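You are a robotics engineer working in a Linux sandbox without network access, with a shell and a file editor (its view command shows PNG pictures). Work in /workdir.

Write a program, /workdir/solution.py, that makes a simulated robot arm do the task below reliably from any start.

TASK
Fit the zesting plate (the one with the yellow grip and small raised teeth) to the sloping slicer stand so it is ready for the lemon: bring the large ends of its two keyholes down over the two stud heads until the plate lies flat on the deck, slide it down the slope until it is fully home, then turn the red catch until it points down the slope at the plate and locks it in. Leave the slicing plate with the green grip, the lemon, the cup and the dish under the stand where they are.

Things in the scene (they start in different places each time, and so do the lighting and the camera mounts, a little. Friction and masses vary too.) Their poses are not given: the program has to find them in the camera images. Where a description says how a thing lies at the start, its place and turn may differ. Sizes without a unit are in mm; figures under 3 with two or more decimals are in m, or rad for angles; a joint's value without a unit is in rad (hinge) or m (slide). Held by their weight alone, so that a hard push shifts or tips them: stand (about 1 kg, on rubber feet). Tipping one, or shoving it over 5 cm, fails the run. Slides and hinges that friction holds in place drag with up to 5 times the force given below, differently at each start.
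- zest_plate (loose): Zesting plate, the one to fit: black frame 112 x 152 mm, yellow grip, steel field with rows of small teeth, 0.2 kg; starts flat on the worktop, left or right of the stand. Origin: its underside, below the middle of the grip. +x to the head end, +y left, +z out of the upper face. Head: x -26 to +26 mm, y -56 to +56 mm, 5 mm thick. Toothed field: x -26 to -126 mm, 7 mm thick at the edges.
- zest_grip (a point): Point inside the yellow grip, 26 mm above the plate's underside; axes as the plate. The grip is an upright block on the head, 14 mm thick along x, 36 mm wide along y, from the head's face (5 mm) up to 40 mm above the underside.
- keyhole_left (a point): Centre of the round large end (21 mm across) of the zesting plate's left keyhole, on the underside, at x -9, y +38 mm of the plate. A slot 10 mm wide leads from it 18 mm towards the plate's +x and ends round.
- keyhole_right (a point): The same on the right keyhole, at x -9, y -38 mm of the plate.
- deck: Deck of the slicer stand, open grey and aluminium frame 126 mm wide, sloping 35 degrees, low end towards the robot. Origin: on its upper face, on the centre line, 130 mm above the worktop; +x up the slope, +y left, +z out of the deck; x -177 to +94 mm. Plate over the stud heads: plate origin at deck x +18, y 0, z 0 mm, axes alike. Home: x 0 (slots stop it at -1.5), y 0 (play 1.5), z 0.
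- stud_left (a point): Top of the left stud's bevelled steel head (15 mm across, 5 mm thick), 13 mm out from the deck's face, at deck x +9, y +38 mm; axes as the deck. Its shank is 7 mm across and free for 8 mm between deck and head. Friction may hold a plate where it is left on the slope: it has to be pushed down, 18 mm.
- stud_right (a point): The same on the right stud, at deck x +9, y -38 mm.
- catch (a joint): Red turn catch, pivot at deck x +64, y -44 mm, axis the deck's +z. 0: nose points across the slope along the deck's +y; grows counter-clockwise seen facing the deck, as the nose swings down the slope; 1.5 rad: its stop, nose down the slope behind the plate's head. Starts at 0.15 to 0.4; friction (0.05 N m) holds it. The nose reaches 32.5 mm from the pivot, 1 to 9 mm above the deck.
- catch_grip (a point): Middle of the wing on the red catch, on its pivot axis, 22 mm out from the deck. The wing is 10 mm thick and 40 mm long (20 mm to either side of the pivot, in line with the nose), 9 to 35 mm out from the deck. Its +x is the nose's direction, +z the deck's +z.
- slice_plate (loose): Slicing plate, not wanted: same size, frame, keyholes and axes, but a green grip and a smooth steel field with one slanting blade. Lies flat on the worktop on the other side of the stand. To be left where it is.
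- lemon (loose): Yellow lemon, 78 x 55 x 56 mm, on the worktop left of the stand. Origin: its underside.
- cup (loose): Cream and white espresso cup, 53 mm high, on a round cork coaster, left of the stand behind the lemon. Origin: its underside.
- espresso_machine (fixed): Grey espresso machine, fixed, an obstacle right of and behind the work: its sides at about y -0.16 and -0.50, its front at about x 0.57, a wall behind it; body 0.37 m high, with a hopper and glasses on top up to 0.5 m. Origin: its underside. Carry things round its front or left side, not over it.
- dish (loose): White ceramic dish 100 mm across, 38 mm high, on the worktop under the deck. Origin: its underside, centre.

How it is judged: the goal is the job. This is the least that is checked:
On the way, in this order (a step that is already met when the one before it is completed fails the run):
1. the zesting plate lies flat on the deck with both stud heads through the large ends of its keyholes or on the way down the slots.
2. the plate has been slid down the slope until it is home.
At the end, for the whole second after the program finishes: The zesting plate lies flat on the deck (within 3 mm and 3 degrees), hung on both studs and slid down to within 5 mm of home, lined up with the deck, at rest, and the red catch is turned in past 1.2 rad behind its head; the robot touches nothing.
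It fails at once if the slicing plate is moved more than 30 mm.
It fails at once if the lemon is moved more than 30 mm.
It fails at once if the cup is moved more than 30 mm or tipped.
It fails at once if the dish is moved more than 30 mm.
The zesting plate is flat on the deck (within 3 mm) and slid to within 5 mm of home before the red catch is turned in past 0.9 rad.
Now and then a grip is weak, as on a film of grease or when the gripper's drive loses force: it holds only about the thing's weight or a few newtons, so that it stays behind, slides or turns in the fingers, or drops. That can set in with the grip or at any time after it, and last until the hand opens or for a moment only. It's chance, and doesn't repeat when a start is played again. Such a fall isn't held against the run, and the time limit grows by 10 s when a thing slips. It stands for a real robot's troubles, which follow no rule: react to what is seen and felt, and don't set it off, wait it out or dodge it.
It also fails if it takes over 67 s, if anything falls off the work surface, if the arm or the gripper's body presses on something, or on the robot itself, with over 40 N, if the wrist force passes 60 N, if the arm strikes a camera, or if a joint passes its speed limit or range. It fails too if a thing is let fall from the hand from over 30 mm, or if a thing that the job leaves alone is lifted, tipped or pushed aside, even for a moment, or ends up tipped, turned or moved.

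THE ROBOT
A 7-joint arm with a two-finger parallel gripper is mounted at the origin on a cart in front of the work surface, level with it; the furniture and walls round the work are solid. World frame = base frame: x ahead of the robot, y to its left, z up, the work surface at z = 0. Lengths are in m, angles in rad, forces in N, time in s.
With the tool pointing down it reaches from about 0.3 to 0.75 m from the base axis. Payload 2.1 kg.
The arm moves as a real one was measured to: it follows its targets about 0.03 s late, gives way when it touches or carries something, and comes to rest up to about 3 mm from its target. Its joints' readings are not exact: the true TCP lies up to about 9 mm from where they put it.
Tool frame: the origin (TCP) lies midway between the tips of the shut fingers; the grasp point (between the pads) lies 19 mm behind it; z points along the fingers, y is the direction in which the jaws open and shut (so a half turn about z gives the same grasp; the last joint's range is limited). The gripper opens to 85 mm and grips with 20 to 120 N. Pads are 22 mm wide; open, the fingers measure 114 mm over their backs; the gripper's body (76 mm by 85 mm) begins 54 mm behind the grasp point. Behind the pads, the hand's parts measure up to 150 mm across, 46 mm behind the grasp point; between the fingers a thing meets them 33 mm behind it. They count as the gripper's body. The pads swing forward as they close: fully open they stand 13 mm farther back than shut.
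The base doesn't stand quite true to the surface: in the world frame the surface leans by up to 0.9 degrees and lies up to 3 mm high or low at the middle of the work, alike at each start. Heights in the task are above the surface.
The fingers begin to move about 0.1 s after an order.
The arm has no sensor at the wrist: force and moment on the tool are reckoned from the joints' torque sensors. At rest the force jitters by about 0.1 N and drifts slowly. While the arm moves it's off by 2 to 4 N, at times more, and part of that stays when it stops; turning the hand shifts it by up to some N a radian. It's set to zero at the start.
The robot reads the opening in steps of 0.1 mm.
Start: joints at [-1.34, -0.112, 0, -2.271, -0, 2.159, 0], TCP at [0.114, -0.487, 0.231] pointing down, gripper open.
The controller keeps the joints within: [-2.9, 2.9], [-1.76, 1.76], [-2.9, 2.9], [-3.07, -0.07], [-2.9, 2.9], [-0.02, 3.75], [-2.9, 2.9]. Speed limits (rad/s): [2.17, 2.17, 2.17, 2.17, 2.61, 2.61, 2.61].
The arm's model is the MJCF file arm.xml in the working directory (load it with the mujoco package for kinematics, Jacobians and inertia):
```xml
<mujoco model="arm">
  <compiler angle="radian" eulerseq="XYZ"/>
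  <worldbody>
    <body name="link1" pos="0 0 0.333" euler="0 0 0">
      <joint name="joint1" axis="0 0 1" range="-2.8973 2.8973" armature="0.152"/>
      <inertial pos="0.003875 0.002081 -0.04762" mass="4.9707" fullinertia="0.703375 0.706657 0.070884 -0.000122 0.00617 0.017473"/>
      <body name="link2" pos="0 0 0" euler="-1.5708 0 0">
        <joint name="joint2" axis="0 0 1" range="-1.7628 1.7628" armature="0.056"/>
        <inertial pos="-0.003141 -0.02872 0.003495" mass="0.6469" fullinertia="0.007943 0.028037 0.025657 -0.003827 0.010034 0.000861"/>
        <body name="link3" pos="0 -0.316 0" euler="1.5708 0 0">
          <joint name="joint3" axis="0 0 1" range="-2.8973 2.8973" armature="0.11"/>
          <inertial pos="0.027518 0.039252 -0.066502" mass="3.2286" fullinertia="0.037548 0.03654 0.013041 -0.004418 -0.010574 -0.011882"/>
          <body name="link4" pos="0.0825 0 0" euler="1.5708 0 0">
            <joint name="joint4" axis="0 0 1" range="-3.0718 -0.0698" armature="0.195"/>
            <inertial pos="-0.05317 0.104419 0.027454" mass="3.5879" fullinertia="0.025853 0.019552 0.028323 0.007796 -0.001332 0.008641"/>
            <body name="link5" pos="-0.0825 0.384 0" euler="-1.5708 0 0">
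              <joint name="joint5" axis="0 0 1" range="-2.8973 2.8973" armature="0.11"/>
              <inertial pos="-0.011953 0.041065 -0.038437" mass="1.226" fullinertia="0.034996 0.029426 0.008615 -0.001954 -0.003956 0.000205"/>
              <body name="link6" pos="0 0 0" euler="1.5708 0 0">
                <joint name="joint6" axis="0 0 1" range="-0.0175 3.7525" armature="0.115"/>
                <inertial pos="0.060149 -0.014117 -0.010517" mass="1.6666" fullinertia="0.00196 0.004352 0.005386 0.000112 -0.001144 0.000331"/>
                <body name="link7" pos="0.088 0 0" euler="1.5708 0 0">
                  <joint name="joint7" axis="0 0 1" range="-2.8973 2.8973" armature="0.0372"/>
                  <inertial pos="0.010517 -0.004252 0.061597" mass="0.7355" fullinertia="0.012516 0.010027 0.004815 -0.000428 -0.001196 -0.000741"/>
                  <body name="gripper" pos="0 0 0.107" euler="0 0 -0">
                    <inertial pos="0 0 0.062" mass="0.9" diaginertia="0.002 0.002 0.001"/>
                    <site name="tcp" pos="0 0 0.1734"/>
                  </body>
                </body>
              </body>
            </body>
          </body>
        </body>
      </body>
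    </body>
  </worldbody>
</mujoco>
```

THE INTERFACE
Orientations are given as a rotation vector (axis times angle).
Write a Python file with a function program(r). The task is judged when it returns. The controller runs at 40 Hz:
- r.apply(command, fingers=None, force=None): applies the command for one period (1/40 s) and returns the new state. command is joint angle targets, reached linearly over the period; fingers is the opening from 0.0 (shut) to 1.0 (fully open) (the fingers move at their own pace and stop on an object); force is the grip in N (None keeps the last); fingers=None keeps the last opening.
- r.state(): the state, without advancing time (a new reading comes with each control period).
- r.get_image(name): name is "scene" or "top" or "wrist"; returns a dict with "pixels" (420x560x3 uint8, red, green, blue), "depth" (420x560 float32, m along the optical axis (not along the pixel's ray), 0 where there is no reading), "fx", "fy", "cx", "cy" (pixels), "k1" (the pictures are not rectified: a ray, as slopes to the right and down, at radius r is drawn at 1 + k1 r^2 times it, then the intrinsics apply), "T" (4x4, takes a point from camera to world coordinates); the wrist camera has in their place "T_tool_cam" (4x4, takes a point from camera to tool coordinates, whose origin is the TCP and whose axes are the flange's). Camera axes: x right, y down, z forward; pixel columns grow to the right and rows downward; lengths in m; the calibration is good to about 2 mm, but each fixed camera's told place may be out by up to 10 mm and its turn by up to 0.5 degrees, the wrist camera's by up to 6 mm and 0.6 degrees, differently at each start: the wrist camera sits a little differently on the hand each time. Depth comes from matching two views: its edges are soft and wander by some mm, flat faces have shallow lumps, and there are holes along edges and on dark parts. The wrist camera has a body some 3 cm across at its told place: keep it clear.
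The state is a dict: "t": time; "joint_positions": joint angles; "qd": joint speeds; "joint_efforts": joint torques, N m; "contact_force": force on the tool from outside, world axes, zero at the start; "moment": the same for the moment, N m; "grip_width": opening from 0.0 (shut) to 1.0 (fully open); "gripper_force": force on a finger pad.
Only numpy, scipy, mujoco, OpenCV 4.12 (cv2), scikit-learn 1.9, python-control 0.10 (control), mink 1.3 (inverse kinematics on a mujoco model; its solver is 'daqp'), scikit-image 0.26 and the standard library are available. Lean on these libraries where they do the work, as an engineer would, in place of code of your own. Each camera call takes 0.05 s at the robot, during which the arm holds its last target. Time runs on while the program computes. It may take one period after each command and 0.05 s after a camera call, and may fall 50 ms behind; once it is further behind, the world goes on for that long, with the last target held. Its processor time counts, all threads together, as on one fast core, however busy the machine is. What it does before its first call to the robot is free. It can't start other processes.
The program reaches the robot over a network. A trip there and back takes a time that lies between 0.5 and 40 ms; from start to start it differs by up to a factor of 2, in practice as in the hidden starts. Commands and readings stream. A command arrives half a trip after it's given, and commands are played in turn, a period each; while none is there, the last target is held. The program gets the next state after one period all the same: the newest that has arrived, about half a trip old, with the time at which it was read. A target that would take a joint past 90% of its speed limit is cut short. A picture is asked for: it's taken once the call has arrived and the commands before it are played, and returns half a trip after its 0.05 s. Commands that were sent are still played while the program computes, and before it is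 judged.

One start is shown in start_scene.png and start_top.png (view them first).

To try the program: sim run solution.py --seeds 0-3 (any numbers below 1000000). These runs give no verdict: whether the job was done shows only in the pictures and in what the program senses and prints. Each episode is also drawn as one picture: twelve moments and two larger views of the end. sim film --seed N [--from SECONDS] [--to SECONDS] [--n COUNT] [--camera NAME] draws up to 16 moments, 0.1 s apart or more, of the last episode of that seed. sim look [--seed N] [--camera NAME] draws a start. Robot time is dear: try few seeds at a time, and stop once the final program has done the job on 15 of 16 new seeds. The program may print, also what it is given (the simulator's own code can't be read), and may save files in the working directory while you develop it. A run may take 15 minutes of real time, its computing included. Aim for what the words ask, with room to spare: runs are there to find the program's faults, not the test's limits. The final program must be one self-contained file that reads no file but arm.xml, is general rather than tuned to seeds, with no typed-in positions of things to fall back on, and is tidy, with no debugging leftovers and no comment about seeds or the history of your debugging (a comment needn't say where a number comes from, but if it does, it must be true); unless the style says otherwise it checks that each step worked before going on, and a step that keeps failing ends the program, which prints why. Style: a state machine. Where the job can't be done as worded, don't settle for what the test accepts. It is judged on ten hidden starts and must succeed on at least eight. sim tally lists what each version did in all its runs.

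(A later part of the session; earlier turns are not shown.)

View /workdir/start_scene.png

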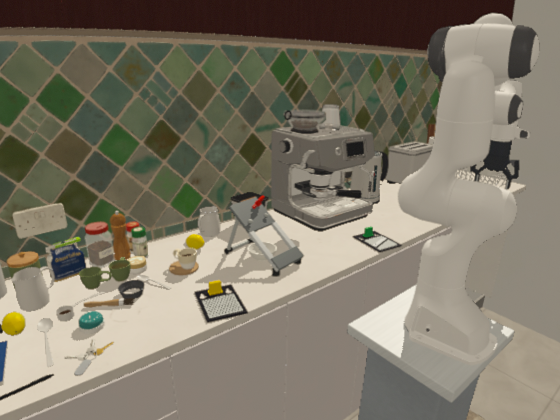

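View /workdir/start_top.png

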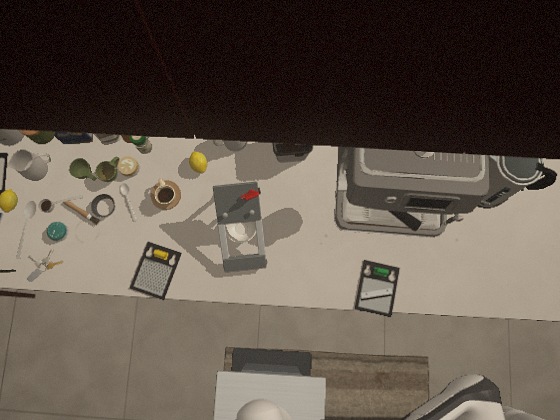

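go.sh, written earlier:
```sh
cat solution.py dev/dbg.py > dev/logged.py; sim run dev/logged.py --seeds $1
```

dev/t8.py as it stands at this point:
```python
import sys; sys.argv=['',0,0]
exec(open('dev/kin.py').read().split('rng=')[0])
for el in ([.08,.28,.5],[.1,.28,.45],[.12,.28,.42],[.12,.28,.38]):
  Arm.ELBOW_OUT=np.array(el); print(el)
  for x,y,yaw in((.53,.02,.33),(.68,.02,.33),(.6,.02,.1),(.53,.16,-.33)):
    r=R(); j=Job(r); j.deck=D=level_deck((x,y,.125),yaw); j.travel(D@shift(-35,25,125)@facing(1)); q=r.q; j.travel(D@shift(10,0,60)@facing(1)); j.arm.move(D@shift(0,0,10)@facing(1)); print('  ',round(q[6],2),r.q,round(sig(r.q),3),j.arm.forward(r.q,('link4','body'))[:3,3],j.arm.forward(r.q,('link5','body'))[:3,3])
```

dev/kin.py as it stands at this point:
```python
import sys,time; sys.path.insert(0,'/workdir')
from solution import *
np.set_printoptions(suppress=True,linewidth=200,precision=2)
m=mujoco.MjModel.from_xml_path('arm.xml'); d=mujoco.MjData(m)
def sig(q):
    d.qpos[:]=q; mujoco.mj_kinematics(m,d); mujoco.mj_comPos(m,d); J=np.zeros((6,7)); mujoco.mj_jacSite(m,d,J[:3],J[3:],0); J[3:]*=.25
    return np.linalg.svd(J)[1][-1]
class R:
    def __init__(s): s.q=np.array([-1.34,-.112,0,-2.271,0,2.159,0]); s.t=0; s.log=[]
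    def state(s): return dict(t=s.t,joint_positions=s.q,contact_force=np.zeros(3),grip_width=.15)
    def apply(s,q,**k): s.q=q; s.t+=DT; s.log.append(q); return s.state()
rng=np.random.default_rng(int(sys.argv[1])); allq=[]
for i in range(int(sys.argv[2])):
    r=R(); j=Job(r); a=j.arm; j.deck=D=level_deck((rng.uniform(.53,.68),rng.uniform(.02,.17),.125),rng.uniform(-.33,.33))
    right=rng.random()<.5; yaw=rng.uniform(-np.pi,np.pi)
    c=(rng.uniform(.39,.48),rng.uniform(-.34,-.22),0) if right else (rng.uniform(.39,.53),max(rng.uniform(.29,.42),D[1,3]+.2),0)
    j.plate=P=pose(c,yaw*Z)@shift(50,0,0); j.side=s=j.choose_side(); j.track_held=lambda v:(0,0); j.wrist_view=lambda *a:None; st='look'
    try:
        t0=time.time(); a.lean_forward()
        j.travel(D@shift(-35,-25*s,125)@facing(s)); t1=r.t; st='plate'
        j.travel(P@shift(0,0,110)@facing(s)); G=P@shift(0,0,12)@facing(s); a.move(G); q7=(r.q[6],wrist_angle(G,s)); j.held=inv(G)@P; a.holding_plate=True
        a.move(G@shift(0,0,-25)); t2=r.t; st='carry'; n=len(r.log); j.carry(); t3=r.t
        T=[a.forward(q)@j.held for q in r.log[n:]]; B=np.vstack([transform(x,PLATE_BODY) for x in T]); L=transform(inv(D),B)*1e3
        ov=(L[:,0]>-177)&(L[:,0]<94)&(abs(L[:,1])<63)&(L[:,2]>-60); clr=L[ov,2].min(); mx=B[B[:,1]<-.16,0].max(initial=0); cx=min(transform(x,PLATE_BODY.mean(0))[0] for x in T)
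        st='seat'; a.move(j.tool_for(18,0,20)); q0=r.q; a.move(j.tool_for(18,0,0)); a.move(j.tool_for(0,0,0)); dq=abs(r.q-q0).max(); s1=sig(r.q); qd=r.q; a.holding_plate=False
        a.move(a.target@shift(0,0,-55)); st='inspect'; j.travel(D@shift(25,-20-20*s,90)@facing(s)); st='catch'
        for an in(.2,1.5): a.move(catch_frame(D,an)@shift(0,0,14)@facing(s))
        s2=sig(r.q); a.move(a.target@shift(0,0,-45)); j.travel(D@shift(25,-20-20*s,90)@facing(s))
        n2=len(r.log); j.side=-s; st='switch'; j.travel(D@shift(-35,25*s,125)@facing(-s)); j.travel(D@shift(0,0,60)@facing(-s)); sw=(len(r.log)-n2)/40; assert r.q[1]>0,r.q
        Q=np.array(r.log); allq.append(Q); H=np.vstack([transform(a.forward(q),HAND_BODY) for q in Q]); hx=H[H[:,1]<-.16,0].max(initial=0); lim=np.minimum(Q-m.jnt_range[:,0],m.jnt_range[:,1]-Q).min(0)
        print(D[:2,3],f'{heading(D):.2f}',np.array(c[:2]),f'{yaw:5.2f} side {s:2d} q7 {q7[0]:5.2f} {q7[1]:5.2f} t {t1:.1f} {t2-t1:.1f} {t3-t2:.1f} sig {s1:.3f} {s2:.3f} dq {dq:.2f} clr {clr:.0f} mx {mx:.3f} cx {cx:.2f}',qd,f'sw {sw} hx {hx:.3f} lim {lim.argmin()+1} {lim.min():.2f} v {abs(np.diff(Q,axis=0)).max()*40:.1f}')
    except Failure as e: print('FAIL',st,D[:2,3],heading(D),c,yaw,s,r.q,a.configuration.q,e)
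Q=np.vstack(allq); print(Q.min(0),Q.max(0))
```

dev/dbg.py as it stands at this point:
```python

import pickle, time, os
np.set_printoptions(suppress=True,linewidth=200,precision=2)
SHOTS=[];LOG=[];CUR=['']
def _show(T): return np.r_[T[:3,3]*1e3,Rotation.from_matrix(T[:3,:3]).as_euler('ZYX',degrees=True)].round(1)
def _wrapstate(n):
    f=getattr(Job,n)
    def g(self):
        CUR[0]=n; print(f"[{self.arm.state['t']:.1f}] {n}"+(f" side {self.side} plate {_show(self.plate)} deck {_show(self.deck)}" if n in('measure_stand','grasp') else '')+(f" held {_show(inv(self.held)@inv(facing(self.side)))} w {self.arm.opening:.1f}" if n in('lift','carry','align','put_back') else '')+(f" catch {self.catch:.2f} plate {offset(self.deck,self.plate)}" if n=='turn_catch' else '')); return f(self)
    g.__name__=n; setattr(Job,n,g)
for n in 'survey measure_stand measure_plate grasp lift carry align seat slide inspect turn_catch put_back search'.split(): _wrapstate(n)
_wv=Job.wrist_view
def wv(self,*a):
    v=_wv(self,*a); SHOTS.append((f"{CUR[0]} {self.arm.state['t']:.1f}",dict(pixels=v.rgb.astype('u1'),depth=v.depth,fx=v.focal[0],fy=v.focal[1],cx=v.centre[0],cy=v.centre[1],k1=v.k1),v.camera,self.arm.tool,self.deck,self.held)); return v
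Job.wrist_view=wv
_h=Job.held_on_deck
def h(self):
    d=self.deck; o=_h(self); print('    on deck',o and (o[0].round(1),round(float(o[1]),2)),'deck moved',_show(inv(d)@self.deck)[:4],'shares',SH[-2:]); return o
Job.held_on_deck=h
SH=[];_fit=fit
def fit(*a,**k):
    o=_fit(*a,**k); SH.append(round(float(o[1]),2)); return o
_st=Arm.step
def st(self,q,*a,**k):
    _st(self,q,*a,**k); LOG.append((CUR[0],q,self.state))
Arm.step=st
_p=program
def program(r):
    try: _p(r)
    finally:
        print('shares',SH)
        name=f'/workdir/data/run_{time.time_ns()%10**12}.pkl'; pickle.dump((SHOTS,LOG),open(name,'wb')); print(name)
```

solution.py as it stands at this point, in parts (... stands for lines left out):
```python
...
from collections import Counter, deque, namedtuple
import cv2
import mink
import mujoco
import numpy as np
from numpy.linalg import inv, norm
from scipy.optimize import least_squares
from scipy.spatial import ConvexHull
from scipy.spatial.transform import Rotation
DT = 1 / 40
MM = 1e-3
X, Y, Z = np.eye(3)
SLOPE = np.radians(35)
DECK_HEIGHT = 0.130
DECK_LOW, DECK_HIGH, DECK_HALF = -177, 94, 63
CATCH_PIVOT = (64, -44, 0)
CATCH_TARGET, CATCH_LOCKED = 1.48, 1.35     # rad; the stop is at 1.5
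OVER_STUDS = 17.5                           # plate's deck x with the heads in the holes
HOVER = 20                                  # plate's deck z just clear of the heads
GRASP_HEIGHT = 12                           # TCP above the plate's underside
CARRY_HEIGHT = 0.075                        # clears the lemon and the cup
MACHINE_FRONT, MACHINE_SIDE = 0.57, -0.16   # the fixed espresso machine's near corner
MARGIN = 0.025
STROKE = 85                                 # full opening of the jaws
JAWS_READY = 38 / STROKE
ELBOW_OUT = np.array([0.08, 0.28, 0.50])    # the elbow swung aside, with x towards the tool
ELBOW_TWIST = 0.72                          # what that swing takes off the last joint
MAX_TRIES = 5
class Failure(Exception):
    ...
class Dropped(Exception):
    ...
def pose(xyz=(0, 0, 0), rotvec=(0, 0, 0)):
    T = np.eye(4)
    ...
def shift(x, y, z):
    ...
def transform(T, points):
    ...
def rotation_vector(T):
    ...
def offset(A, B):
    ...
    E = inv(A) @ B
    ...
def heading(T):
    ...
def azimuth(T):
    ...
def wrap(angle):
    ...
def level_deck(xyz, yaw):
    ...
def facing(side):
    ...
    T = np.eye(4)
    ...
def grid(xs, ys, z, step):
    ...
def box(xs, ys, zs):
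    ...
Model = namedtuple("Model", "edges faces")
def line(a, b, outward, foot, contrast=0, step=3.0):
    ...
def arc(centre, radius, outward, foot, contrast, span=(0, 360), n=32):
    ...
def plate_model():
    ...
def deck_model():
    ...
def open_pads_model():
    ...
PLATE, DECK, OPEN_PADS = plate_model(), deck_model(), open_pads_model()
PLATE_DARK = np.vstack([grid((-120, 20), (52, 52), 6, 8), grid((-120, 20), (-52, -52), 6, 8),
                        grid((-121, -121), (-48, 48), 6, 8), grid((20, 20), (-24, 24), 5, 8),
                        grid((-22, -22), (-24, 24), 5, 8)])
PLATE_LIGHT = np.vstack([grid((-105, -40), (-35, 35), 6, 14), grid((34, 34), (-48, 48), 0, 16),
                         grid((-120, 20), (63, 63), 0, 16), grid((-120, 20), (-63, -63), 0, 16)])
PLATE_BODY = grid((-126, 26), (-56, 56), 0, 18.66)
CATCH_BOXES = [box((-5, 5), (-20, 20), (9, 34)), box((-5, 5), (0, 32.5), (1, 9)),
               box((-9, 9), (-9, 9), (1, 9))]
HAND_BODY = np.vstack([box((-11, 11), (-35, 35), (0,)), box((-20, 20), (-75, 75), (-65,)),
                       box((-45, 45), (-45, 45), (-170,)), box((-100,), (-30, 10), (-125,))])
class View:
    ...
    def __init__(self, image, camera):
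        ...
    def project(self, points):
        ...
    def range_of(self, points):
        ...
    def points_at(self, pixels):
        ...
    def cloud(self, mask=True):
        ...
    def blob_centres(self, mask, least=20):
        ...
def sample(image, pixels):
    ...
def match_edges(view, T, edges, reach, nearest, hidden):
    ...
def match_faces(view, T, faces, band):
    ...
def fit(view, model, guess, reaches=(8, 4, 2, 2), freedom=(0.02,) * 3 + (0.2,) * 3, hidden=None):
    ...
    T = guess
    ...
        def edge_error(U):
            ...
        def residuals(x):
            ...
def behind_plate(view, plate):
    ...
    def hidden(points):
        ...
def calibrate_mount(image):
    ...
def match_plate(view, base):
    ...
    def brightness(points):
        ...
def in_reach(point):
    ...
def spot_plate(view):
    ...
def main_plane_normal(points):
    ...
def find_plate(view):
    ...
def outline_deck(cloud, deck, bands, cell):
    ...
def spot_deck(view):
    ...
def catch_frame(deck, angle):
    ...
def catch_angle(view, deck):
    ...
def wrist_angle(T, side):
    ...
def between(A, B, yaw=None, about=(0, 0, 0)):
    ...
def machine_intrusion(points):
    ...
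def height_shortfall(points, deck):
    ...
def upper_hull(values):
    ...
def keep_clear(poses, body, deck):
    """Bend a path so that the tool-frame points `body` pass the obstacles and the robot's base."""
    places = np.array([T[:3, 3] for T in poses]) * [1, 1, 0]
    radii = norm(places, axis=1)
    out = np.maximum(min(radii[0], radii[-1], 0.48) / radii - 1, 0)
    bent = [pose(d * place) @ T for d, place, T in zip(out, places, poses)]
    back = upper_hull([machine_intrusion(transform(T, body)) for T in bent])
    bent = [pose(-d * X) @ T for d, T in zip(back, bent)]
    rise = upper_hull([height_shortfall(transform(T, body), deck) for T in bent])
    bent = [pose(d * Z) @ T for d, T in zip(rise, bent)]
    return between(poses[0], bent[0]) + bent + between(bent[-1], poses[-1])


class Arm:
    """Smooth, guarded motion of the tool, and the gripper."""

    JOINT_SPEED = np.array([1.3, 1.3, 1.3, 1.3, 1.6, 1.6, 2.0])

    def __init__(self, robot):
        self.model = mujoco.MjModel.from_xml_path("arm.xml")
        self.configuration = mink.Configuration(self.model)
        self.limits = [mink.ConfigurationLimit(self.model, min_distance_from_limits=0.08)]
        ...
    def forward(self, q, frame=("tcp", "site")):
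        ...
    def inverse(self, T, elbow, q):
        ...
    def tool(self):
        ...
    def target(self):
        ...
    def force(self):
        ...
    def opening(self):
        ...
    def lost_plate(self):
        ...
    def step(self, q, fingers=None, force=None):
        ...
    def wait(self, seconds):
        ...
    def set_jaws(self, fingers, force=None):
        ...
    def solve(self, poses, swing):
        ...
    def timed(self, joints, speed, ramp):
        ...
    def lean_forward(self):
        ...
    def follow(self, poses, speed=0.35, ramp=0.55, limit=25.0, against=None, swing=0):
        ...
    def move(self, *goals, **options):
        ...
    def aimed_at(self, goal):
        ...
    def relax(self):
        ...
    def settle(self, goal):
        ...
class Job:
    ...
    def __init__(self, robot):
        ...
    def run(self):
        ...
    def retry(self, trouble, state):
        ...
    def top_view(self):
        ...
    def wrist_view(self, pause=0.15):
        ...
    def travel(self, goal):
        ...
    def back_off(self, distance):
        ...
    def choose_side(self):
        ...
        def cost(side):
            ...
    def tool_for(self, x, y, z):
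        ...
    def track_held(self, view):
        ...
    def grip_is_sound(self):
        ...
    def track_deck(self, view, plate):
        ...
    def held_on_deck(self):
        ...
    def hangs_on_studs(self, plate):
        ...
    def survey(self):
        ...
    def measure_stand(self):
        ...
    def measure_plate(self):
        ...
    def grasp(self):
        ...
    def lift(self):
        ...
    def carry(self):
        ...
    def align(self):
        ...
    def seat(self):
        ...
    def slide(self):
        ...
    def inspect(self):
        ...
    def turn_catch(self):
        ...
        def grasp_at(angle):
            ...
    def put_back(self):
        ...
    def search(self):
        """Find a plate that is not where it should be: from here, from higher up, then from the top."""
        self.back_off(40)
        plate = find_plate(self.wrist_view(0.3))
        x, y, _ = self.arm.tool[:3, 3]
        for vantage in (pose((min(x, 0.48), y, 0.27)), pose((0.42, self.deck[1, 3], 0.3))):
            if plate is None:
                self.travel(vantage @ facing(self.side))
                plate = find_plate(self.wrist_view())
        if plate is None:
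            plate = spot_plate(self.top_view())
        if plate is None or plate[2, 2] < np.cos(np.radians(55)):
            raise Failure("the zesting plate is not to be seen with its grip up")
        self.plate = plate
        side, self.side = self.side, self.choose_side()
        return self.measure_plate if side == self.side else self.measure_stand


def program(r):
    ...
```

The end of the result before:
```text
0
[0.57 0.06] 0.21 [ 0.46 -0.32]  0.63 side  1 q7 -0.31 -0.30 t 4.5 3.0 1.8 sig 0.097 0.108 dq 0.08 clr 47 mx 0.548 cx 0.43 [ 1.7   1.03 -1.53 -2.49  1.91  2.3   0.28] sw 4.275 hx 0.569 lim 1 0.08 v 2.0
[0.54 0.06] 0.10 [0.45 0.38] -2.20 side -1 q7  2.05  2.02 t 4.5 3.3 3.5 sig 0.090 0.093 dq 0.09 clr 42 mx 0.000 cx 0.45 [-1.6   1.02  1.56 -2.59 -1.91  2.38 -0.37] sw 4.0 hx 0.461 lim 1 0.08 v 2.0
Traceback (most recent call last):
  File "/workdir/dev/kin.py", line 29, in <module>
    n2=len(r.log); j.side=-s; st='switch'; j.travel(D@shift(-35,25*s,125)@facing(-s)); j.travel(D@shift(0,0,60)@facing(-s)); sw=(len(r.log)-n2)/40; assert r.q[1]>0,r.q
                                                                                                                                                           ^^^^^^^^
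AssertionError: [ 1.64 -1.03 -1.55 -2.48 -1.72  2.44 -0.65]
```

```bash
cd /workdir; python - <<'E'
s=open('solution.py').read()
def rep(a,b):
    global s
    assert a in s,a
    s=s.replace(a,b)
rep('''        side, self.side = self.side, self.choose_side()
        return self.measure_plate if side == self.side else self.measure_stand
''','''        return self.measure_plate if self.choose_side() == self.side else self.change_side

    def change_side(self):
        """Swing the elbow across, with the hand still above the stand, for the other grasp."""
        self.travel(pose((0.57, max(self.deck[1, 3], 0), 0.28), np.pi * X))
        self.side = self.elbow_side = -self.side
        if not self.arm.follow([self.arm.target] * 40, limit=35, swing=self.side):
            raise Failure("the arm ran into something on its way")
        return self.measure_stand
''')
rep("[1.3, 1.3, 1.3, 1.3, 1.6, 1.6, 2.0]","[1.5, 1.3, 1.5, 1.3, 1.8, 1.6, 2.0]")
open('solution.py','w').write(s)
s=open('dev/kin.py').read()
rep("j.side=-s; st='switch';","st='switch'; j.change_side();")
open('dev/kin.py','w').write(s)
E
sed -i 's/put_back search/put_back search change_side/' dev/dbg.py
OMP_NUM_THREADS=1 python dev/kin.py 2 300 > /tmp/k.txt; grep -c FAIL /tmp/k.txt; grep FAIL /tmp/k.txt | head; tail -6 /tmp/k.txt
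```

```bash
cd /workdir; sh dev/go.sh 3-10 | cut -c1-190
```

```text
0
[0.66 0.07] 0.20 [0.48 0.38]  1.21 side  1 q7  0.47  0.35 t 4.3 3.2 2.7 sig 0.097 0.104 dq 0.07 clr 42 mx 0.000 cx 0.48 [ 1.43  1.06 -1.4  -2.19  1.84  2.32  0.38] sw 6.75 hx 0.501 lim 4 0.46 v 2.0
[0.61 0.02] -0.08 [ 0.45 -0.32] -2.02 side  1 q7  2.15  2.17 t 4.2 3.1 3.2 sig 0.082 0.095 dq 0.07 clr 48 mx 0.537 cx 0.42 [ 1.55  1.02 -1.42 -2.35  1.81  2.48  0.59] sw 6.875 hx 0.548 lim 4 0.37 v 2.0
[0.56 0.03] -0.11 [ 0.4  -0.25]  2.71 side  1 q7 -2.60 -2.43 t 4.2 3.6 3.6 sig 0.077 0.092 dq 0.09 clr 42 mx 0.515 cx 0.40 [ 1.74  0.99 -1.48 -2.51  1.83  2.54  0.62] sw 6.975 hx 0.541 lim 4 0.24 v 2.0
[0.56 0.15] -0.07 [0.5 0.4]  0.90 side  1 q7  0.83  0.64 t 4.7 3.0 2.5 sig 0.068 0.084 dq 0.09 clr 42 mx 0.000 cx 0.50 [ 1.87  0.99 -1.41 -2.42  1.68  2.64  0.91] sw 6.675 hx 0.502 lim 4 0.34 v 2.0
[0.61 0.1 ] -0.09 [ 0.42 -0.27]  2.50 side  1 q7 -2.37 -2.22 t 4.5 3.6 3.7 sig 0.074 0.088 dq 0.07 clr 44 mx 0.522 cx 0.42 [ 1.66  1.02 -1.38 -2.31  1.71  2.59  0.82] sw 6.7 hx 0.548 lim 4 0.37 v 2.0
[-2.82 -0.11 -2.16 -2.91 -1.93  1.49 -2.63] [ 2.49  1.25  2.07 -1.45  1.93  2.74  2.51]
```

```text
seed 3: ran (27.63 s, 0.29 s of it while the program computed)
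  peaks (forces smoothed over 0.04 s; joint_speed as a share of its limit): {'wrist_N': 7.7, 'joint_speed': 0.77}
  printed:
    [0.0] survey
    [0.9] measure_stand side -1 plate [ 488.5 -290.6    0.   -96.     0.     0. ] deck [550.1  34.  130.   -1.  -35.    0. ]
    [4.8] measure_plate
    [6.7] grasp side -1 plate [ 489.1 -276.3   -5.6  -94.8    0.4    0.8] deck [558.   53.5 130.2   2.8 -36.1   0.4]
    [8.6] lift held [ 0.  -0.6 11.2  0.1  0.2 -0.4] w 12.8
    [9.3] carry held [ 0.  -0.6 11.2  0.1  0.3 -0.3] w 12.8
    [12.4] align held [ 0.1 -0.7 11.2  0.1  0.3 -0.3] w 12.8
        on deck (array([19.3, -0.3, 19.6]), 0.31) deck moved [-1.8  0.7  0.4 -0.2] shares [0.77, 0.55]
        on deck (array([17.4, -0.1, 16.3]), 0.29) deck moved [ 0.   0.1  0.1 -0. ] shares [0.82, 0.5]
        on deck (array([18. , -0. , 19.8]), 0.29) deck moved [ 0.1 -0.  -0.1 -0. ] shares [0.82, 0.56]
    [14.5] seat
        on deck (array([17.5,  0.6,  0.1]), 0.62) deck moved [-0.1 -0.  -0.  -0. ] shares [0.85, 0.69]
    [15.8] slide
    [18.7] inspect
    [19.6] turn_catch catch 0.33 plate (array([-0.58,  0.47,  0.5 ]), np.float64(0.1155305697110663))
    [24.7] inspect
    Done: plate -0.6 mm from home, catch at 1.48 rad.
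    shares [0.96, 0.75, 0.97, 0.93, 0.88, 0.8, 0.77, 0.55, 0.82, 0.5, 0.82, 0.56, 0.85, 0.69, 0.93, 0.71, 0.91, 0.73]
    /workdir/data/run_241908873032.pkl
seed 4: ran (27.44 s, 0.25 s of it while the program computed)
  peaks (forces smoothed over 0.04 s; joint_speed as a share of its limit): {'wrist_N': 8.83, 'joint_speed': 0.79}
  printed:
    [0.0] survey
    [0.9] measure_stand side -1 plate [ 449.9  321.6    0.  -108.     0.     0. ] deck [614.1  45.6 130.  -15.  -35.   -0. ]
    [4.9] measure_plate
    [6.6] grasp side -1 plate [ 453.8  325.1    0.8 -106.3    0.3   -0.1] deck [624.2  53.4 131.8 -11.2 -35.9   0.5]
    [8.6] lift held [-0.2  0.7 12.3 -0.1  0.2 -1. ] w 12.6
    [9.2] carry held [-0.2  0.7 12.4 -0.2  0.3 -0.7] w 12.6
    [12.5] align held [ 0.1  0.7 12.5 -0.2  0.  -0.7] w 12.6
        on deck (array([20.1, -0.4, 20.1]), 0.21) deck moved [-2.4 -0.1  0.1 -0.1] shares [0.81, 0.69]
        on deck (array([17.5,  0.2, 20. ]), 0.1) deck moved [ 0.1  0.  -0.2 -0.1] shares [0.84, 0.63]
    [14.0] seat
        on deck (array([17.1, -0.3,  0.2]), 0.71) deck moved [-0.1  0.1 -0.3  0. ] shares [0.9, 0.69]
    [15.4] slide
    [18.5] inspect
    [19.4] turn_catch catch 0.34 plate (array([0.4 , 0.07, 0.23]), np.float64(0.9450800953722899))
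    [24.5] inspect
    Done: plate -2.1 mm from home, catch at 1.49 rad.
    shares [0.93, 0.68, 0.96, 0.93, 0.93, 0.8, 0.81, 0.69, 0.84, 0.63, 0.9, 0.69, 0.94, 0.6, 0.95, 0.6]
    /workdir/data/run_237155584755.pkl
seed 5: ran (26.52 s, 0.21 s of it while the program computed)
  peaks (forces smoothed over 0.04 s; joint_speed as a share of its limit): {'wrist_N': 7.81, 'joint_speed': 0.78}
  printed:
    [0.0] survey
    [0.9] measure_stand side -1 plate [537. 250.   0. -76.   0.   0.] deck [642.3  49.1 130.   -5.6 -35.    0. ]
    [4.8] measure_plate
    [6.3] grasp side -1 plate [532.6 257.8   0.2 -75.7   0.5   0.5] deck [638.2  53.9 130.8  -6.  -35.6   0.4]
    [8.3] lift held [ 0.1  0.  11.9  0.3  0.1 -0.4] w 12.6
    [9.0] carry held [ 0.1 -0.  12.   0.3  0.1 -0.4] w 12.6
    [11.8] align held [ 0.3 -0.1 12.   0.4  0.1 -0.5] w 12.6
        on deck (array([17.5, -1.2, 20. ]), 0.21) deck moved [-0.3  0.7 -0.2 -0.1] shares [0.9, 0.66]
        on deck (array([17.7, -0.7, 20.2]), 0.1) deck moved [-0.1  0.1  0.   0. ] shares [0.86, 0.73]
    [13.3] seat
        on deck (array([18.3,  0.1,  0.3]), 0.66) deck moved [-0.5  0.3 -0.1  0.1] shares [0.88, 0.63]
    [14.6] slide
    [17.6] inspect
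    [18.4] turn_catch catch 0.16 plate (array([-0.49,  0.73,  0.47]), np.float64(0.26492626763045046))
    [23.6] inspect
    Done: plate -0.7 mm from home, catch at 1.49 rad.
    shares [0.92, 0.72, 0.98, 0.87, 0.87, 0.85, 0.9, 0.66, 0.86, 0.73, 0.88, 0.63, 0.94, 0.82, 0.94, 0.86]
    /workdir/data/run_236952969577.pkl
seed 6: ran (25.62 s, 0.29 s of it while the program computed)
  peaks (forces smoothed over 0.04 s; joint_speed as a share of its limit): {'wrist_N': 7.8, 'joint_speed': 0.79}
  printed:
    [0.0] survey
    [0.9] measure_stand side 1 plate [456.5 329.3   0.  -16.    0.    0. ] deck [596.3  72.8 130.   -3.5 -35.    0. ]
    [4.9] measure_plate
    [6.5] grasp side 1 plate [451.6 330.2  -4.2 -16.6  -0.3   0.3] deck [597.   72.3 126.3  -3.5 -35.3   0.7]
    [8.6] lift held [ 0.1 -0.2 11.9 -0.2  0.1  0.2] w 12.6
    [9.3] carry held [ 0.2 -0.2 12.  -0.2 -0.   0.3] w 12.6
    [11.0] align held [ 0.2 -0.3 12.1 -0.2 -0.1  0.3] w 12.6
        on deck (array([19. , -0.3, 20.3]), 0.3) deck moved [-1.2 -0.  -0.3  0.2] shares [0.77, 0.7]
        on deck (array([17.7, -0.1, 20. ]), 0.08) deck moved [-0.  -0.  -0.   0.1] shares [0.73, 0.74]
    [12.5] seat
        on deck (array([17.1, -0.6,  0.4]), 0.59) deck moved [-0.1  0.1 -0.2  0. ] shares [0.77, 0.7]
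    [13.8] slide
    [16.7] inspect
    [17.7] turn_catch catch 0.30 plate (array([-0.32, -0.3 ,  0.53]), np.float64(1.1476795074087869))
    [22.7] inspect
    Done: plate -0.4 mm from home, catch at 1.45 rad.
    shares [0.92, 0.76, 0.92, 0.78, 0.72, 0.74, 0.77, 0.7, 0.73, 0.74, 0.77, 0.7, 0.93, 0.89, 0.92, 0.86]
    /workdir/data/run_235835354504.pkl
seed 7: ran (25.77 s, 0.28 s of it while the program computed)
  peaks (forces smoothed over 0.04 s; joint_speed as a share of its limit): {'wrist_N': 7.32, 'joint_speed': 0.79}
  printed:
    [0.0] survey
    [0.9] measure_stand side 1 plate [476.7 344.7   0.   -8.    0.    0. ] deck [663.   50.3 130.   -7.6 -35.    0. ]
    [4.8] measure_plate
    [6.6] grasp side 1 plate [469.2 342.2  -4.7  -7.9  -0.6  -0.3] deck [659.8  46.3 126.   -7.5 -35.5   0.3]
    [8.6] lift held [ 0.2 -0.5 11.5 -0.3 -0.1 -0.1] w 12.6
    [9.3] carry held [ 0.2 -0.5 11.5 -0.3  0.1 -0.1] w 12.6
    [11.2] align held [ 0.3 -0.6 11.5 -0.3  0.2 -0. ] w 12.6
        on deck (array([18.9, -0.7, 20.3]), 0.23) deck moved [-1.2  0.2 -0.3  0.1] shares [0.8, 0.84]
        on deck (array([17.6, -0. , 19.9]), 0.12) deck moved [-0.  -0.  -0.1  0.1] shares [0.81, 0.77]
    [12.7] seat
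        on deck (array([17.2, -0.5,  0.6]), 0.63) deck moved [-0.1  0.3 -0.1 -0. ] shares [0.83, 0.68]
    [14.0] slide
    [16.9] inspect
    [17.8] turn_catch catch 0.34 plate (array([-0.61, -0.3 ,  0.4 ]), np.float64(0.6086358563074933))
    [22.9] inspect
    Done: plate -0.6 mm from home, catch at 1.47 rad.
    shares [0.9, 0.83, 0.97, 0.81, 0.84, 0.89, 0.8, 0.84, 0.81, 0.77, 0.83, 0.68, 0.94, 0.89, 0.94, 0.98]
    /workdir/data/run_271046778975.pkl
seed 8: ran (25.65 s, 0.27 s of it while the program computed)
  peaks (forces smoothed over 0.04 s; joint_speed as a share of its limit): {'wrist_N': 7.77, 'joint_speed': 0.79}
  printed:
    [0.0] survey
    [0.9] measure_stand side 1 plate [475.8 337.3   0.  -12.    0.    0. ] deck [551.5  22.9 130.    5.5 -35.   -0. ]
    [4.5] measure_plate
    [6.4] grasp side 1 plate [470.6 339.6  -4.5 -11.   -0.9   0.2] deck [555.8  30.8 126.2   8.  -35.8   0.9]
    [8.3] lift held [-0.   0.  11.7  0.1  0.   0.1] w 12.6
    [9.0] carry held [-0.  -0.  11.8  0.1  0.2  0.1] w 12.6
    [10.9] align held [ 0.1 -0.1 11.7  0.1  0.2  0.1] w 12.6
        on deck (array([19.3, -0.9, 20.9]), 0.2) deck moved [-1.7 -0.1 -0.6  0.1] shares [0.76, 0.78]
        on deck (array([17.6, -0. , 19.9]), 0.04) deck moved [0. 0. 0. 0.] shares [0.8, 0.81]
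    [12.4] seat
        on deck (array([17.4, -0.7,  0.4]), 0.59) deck moved [-0.2  0.2 -0.2 -0.1] shares [0.74, 0.76]
    [13.7] slide
    [16.7] inspect
    [17.6] turn_catch catch 0.17 plate (array([-0.57, -0.35,  0.5 ]), np.float64(0.9002557923637182))
    [22.8] inspect
    Done: plate -0.5 mm from home, catch at 1.46 rad.
    shares [0.86, 0.81, 0.98, 0.74, 0.76, 0.79, 0.76, 0.78, 0.8, 0.81, 0.74, 0.76, 0.97, 0.88, 0.95, 0.91]
    /workdir/data/run_272471023530.pkl
seed 9: ran (27.27 s, 0.23 s of it while the program computed)
  peaks (forces smoothed over 0.04 s; joint_speed as a share of its limit): {'wrist_N': 7.38, 'joint_speed': 0.77}
  printed:
    [0.0] survey
    [0.9] measure_stand side -1 plate [ 474.4 -271.4    0.   -96.     0.     0. ] deck [563.5 125.8 130.    8.6 -35.   -0. ]
    [5.1] measure_plate
    [7.1] grasp side -1 plate [ 464.2 -269.    -6.4  -96.5    1.     0.4] deck [550.1 126.2 129.6   8.4 -35.7  -0.1]
    [9.0] lift held [ 0.1 -1.6 10.6 -0.1  0.1 -0.1] w 12.8
    [9.7] carry held [ 0.  -1.6 10.6  0.   0.1 -0.2] w 12.8
    [13.0] align held [ 0.1 -1.7 10.5  0.1  0.1 -0.2] w 12.8
        on deck (array([18.1, -0.3, 19.4]), 0.31) deck moved [-0.7  1.1  0.6 -0.2] shares [0.81, 0.65]
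    [13.9] seat
        on deck (array([17.7, -0.5,  0.4]), 0.58) deck moved [ 0.1  0.2 -0.2 -0. ] shares [0.85, 0.81]
    [15.2] slide
    [18.2] inspect
    [19.1] turn_catch catch 0.14 plate (array([-0.69, -0.06,  0.09]), np.float64(0.1774193628388397))
    [24.3] inspect
    Done: plate -0.7 mm from home, catch at 1.45 rad.
    shares [0.93, 0.82, 0.96, 0.87, 0.89, 0.76, 0.81, 0.65, 0.85, 0.81, 0.95, 0.9, 0.93, 0.87]
    /workdir/data/run_273630795861.pkl
seed 10: ran (26.75 s, 0.23 s of it while the program computed)
  peaks (forces smoothed over 0.04 s; joint_speed as a share of its limit): {'wrist_N': 10.19, 'joint_speed': 0.79}
  printed:
    [0.0] survey
    [0.9] measure_stand side 1 plate [ 422.9 -303.     0.  -108.     0.     0. ] deck [592.6   5.4 130.   -8.6 -35.    0. ]
    [4.6] measure_plate
    [6.4] grasp side 1 plate [ 422.5 -308.1   -9.1 -106.5    0.7    0.4] deck [592.6  -3.4 125.4 -10.  -35.2   0.8]
    [8.4] lift held [ 0.2 -0.3 12.3 -0.2 -0.2  0.4] w 12.6
    [9.1] carry held [ 0.2 -0.3 12.2 -0.3 -0.1  0.3] w 12.6
    [12.2] align held [ 0.3 -0.4 12.1 -0.3 -0.1  0.1] w 12.6
        on deck (array([18.4,  1.1, 20. ]), 0.24) deck moved [-0.8 -0.1 -0.3  0.1] shares [0.75, 0.8]
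        on deck (array([17.6, -0.1, 19.9]), 0.06) deck moved [-0. -0. -0. -0.] shares [0.77, 0.8]
    [13.7] seat
        on deck (array([17.1, -0.3,  0. ]), 0.65) deck moved [ 0.   0.  -0.3  0.1] shares [0.81, 0.77]
    [15.0] slide
    [17.9] inspect
    [18.8] turn_catch catch 0.25 plate (array([-0.42, -0.36,  0.43]), np.float64(0.7290469347079269))
    [23.9] inspect
    Done: plate -0.3 mm from home, catch at 1.47 rad.
    shares [0.95, 0.67, 0.96, 0.79, 0.77, 0.81, 0.75, 0.8, 0.77, 0.8, 0.81, 0.77, 0.93, 0.91, 0.93, 0.85]
    /workdir/data/run_277088503455.pkl
seed 3 drawn, picture: /workdir/pics/film_23_3.png
seed 4 drawn, picture: /workdir/pics/film_23_4.png
seed 5 drawn, picture: /workdir/pics/film_23_5.png
seed 6 drawn, picture: /workdir/pics/film_23_6.png
seed 7 drawn, picture: /workdir/pics/film_23_7.png
seed 8 drawn, picture: /workdir/pics/film_23_8.png
seed 9 drawn, picture: /workdir/pics/film_23_9.png
seed 10 drawn, picture: /workdir/pics/film_23_10.png
8 run
```

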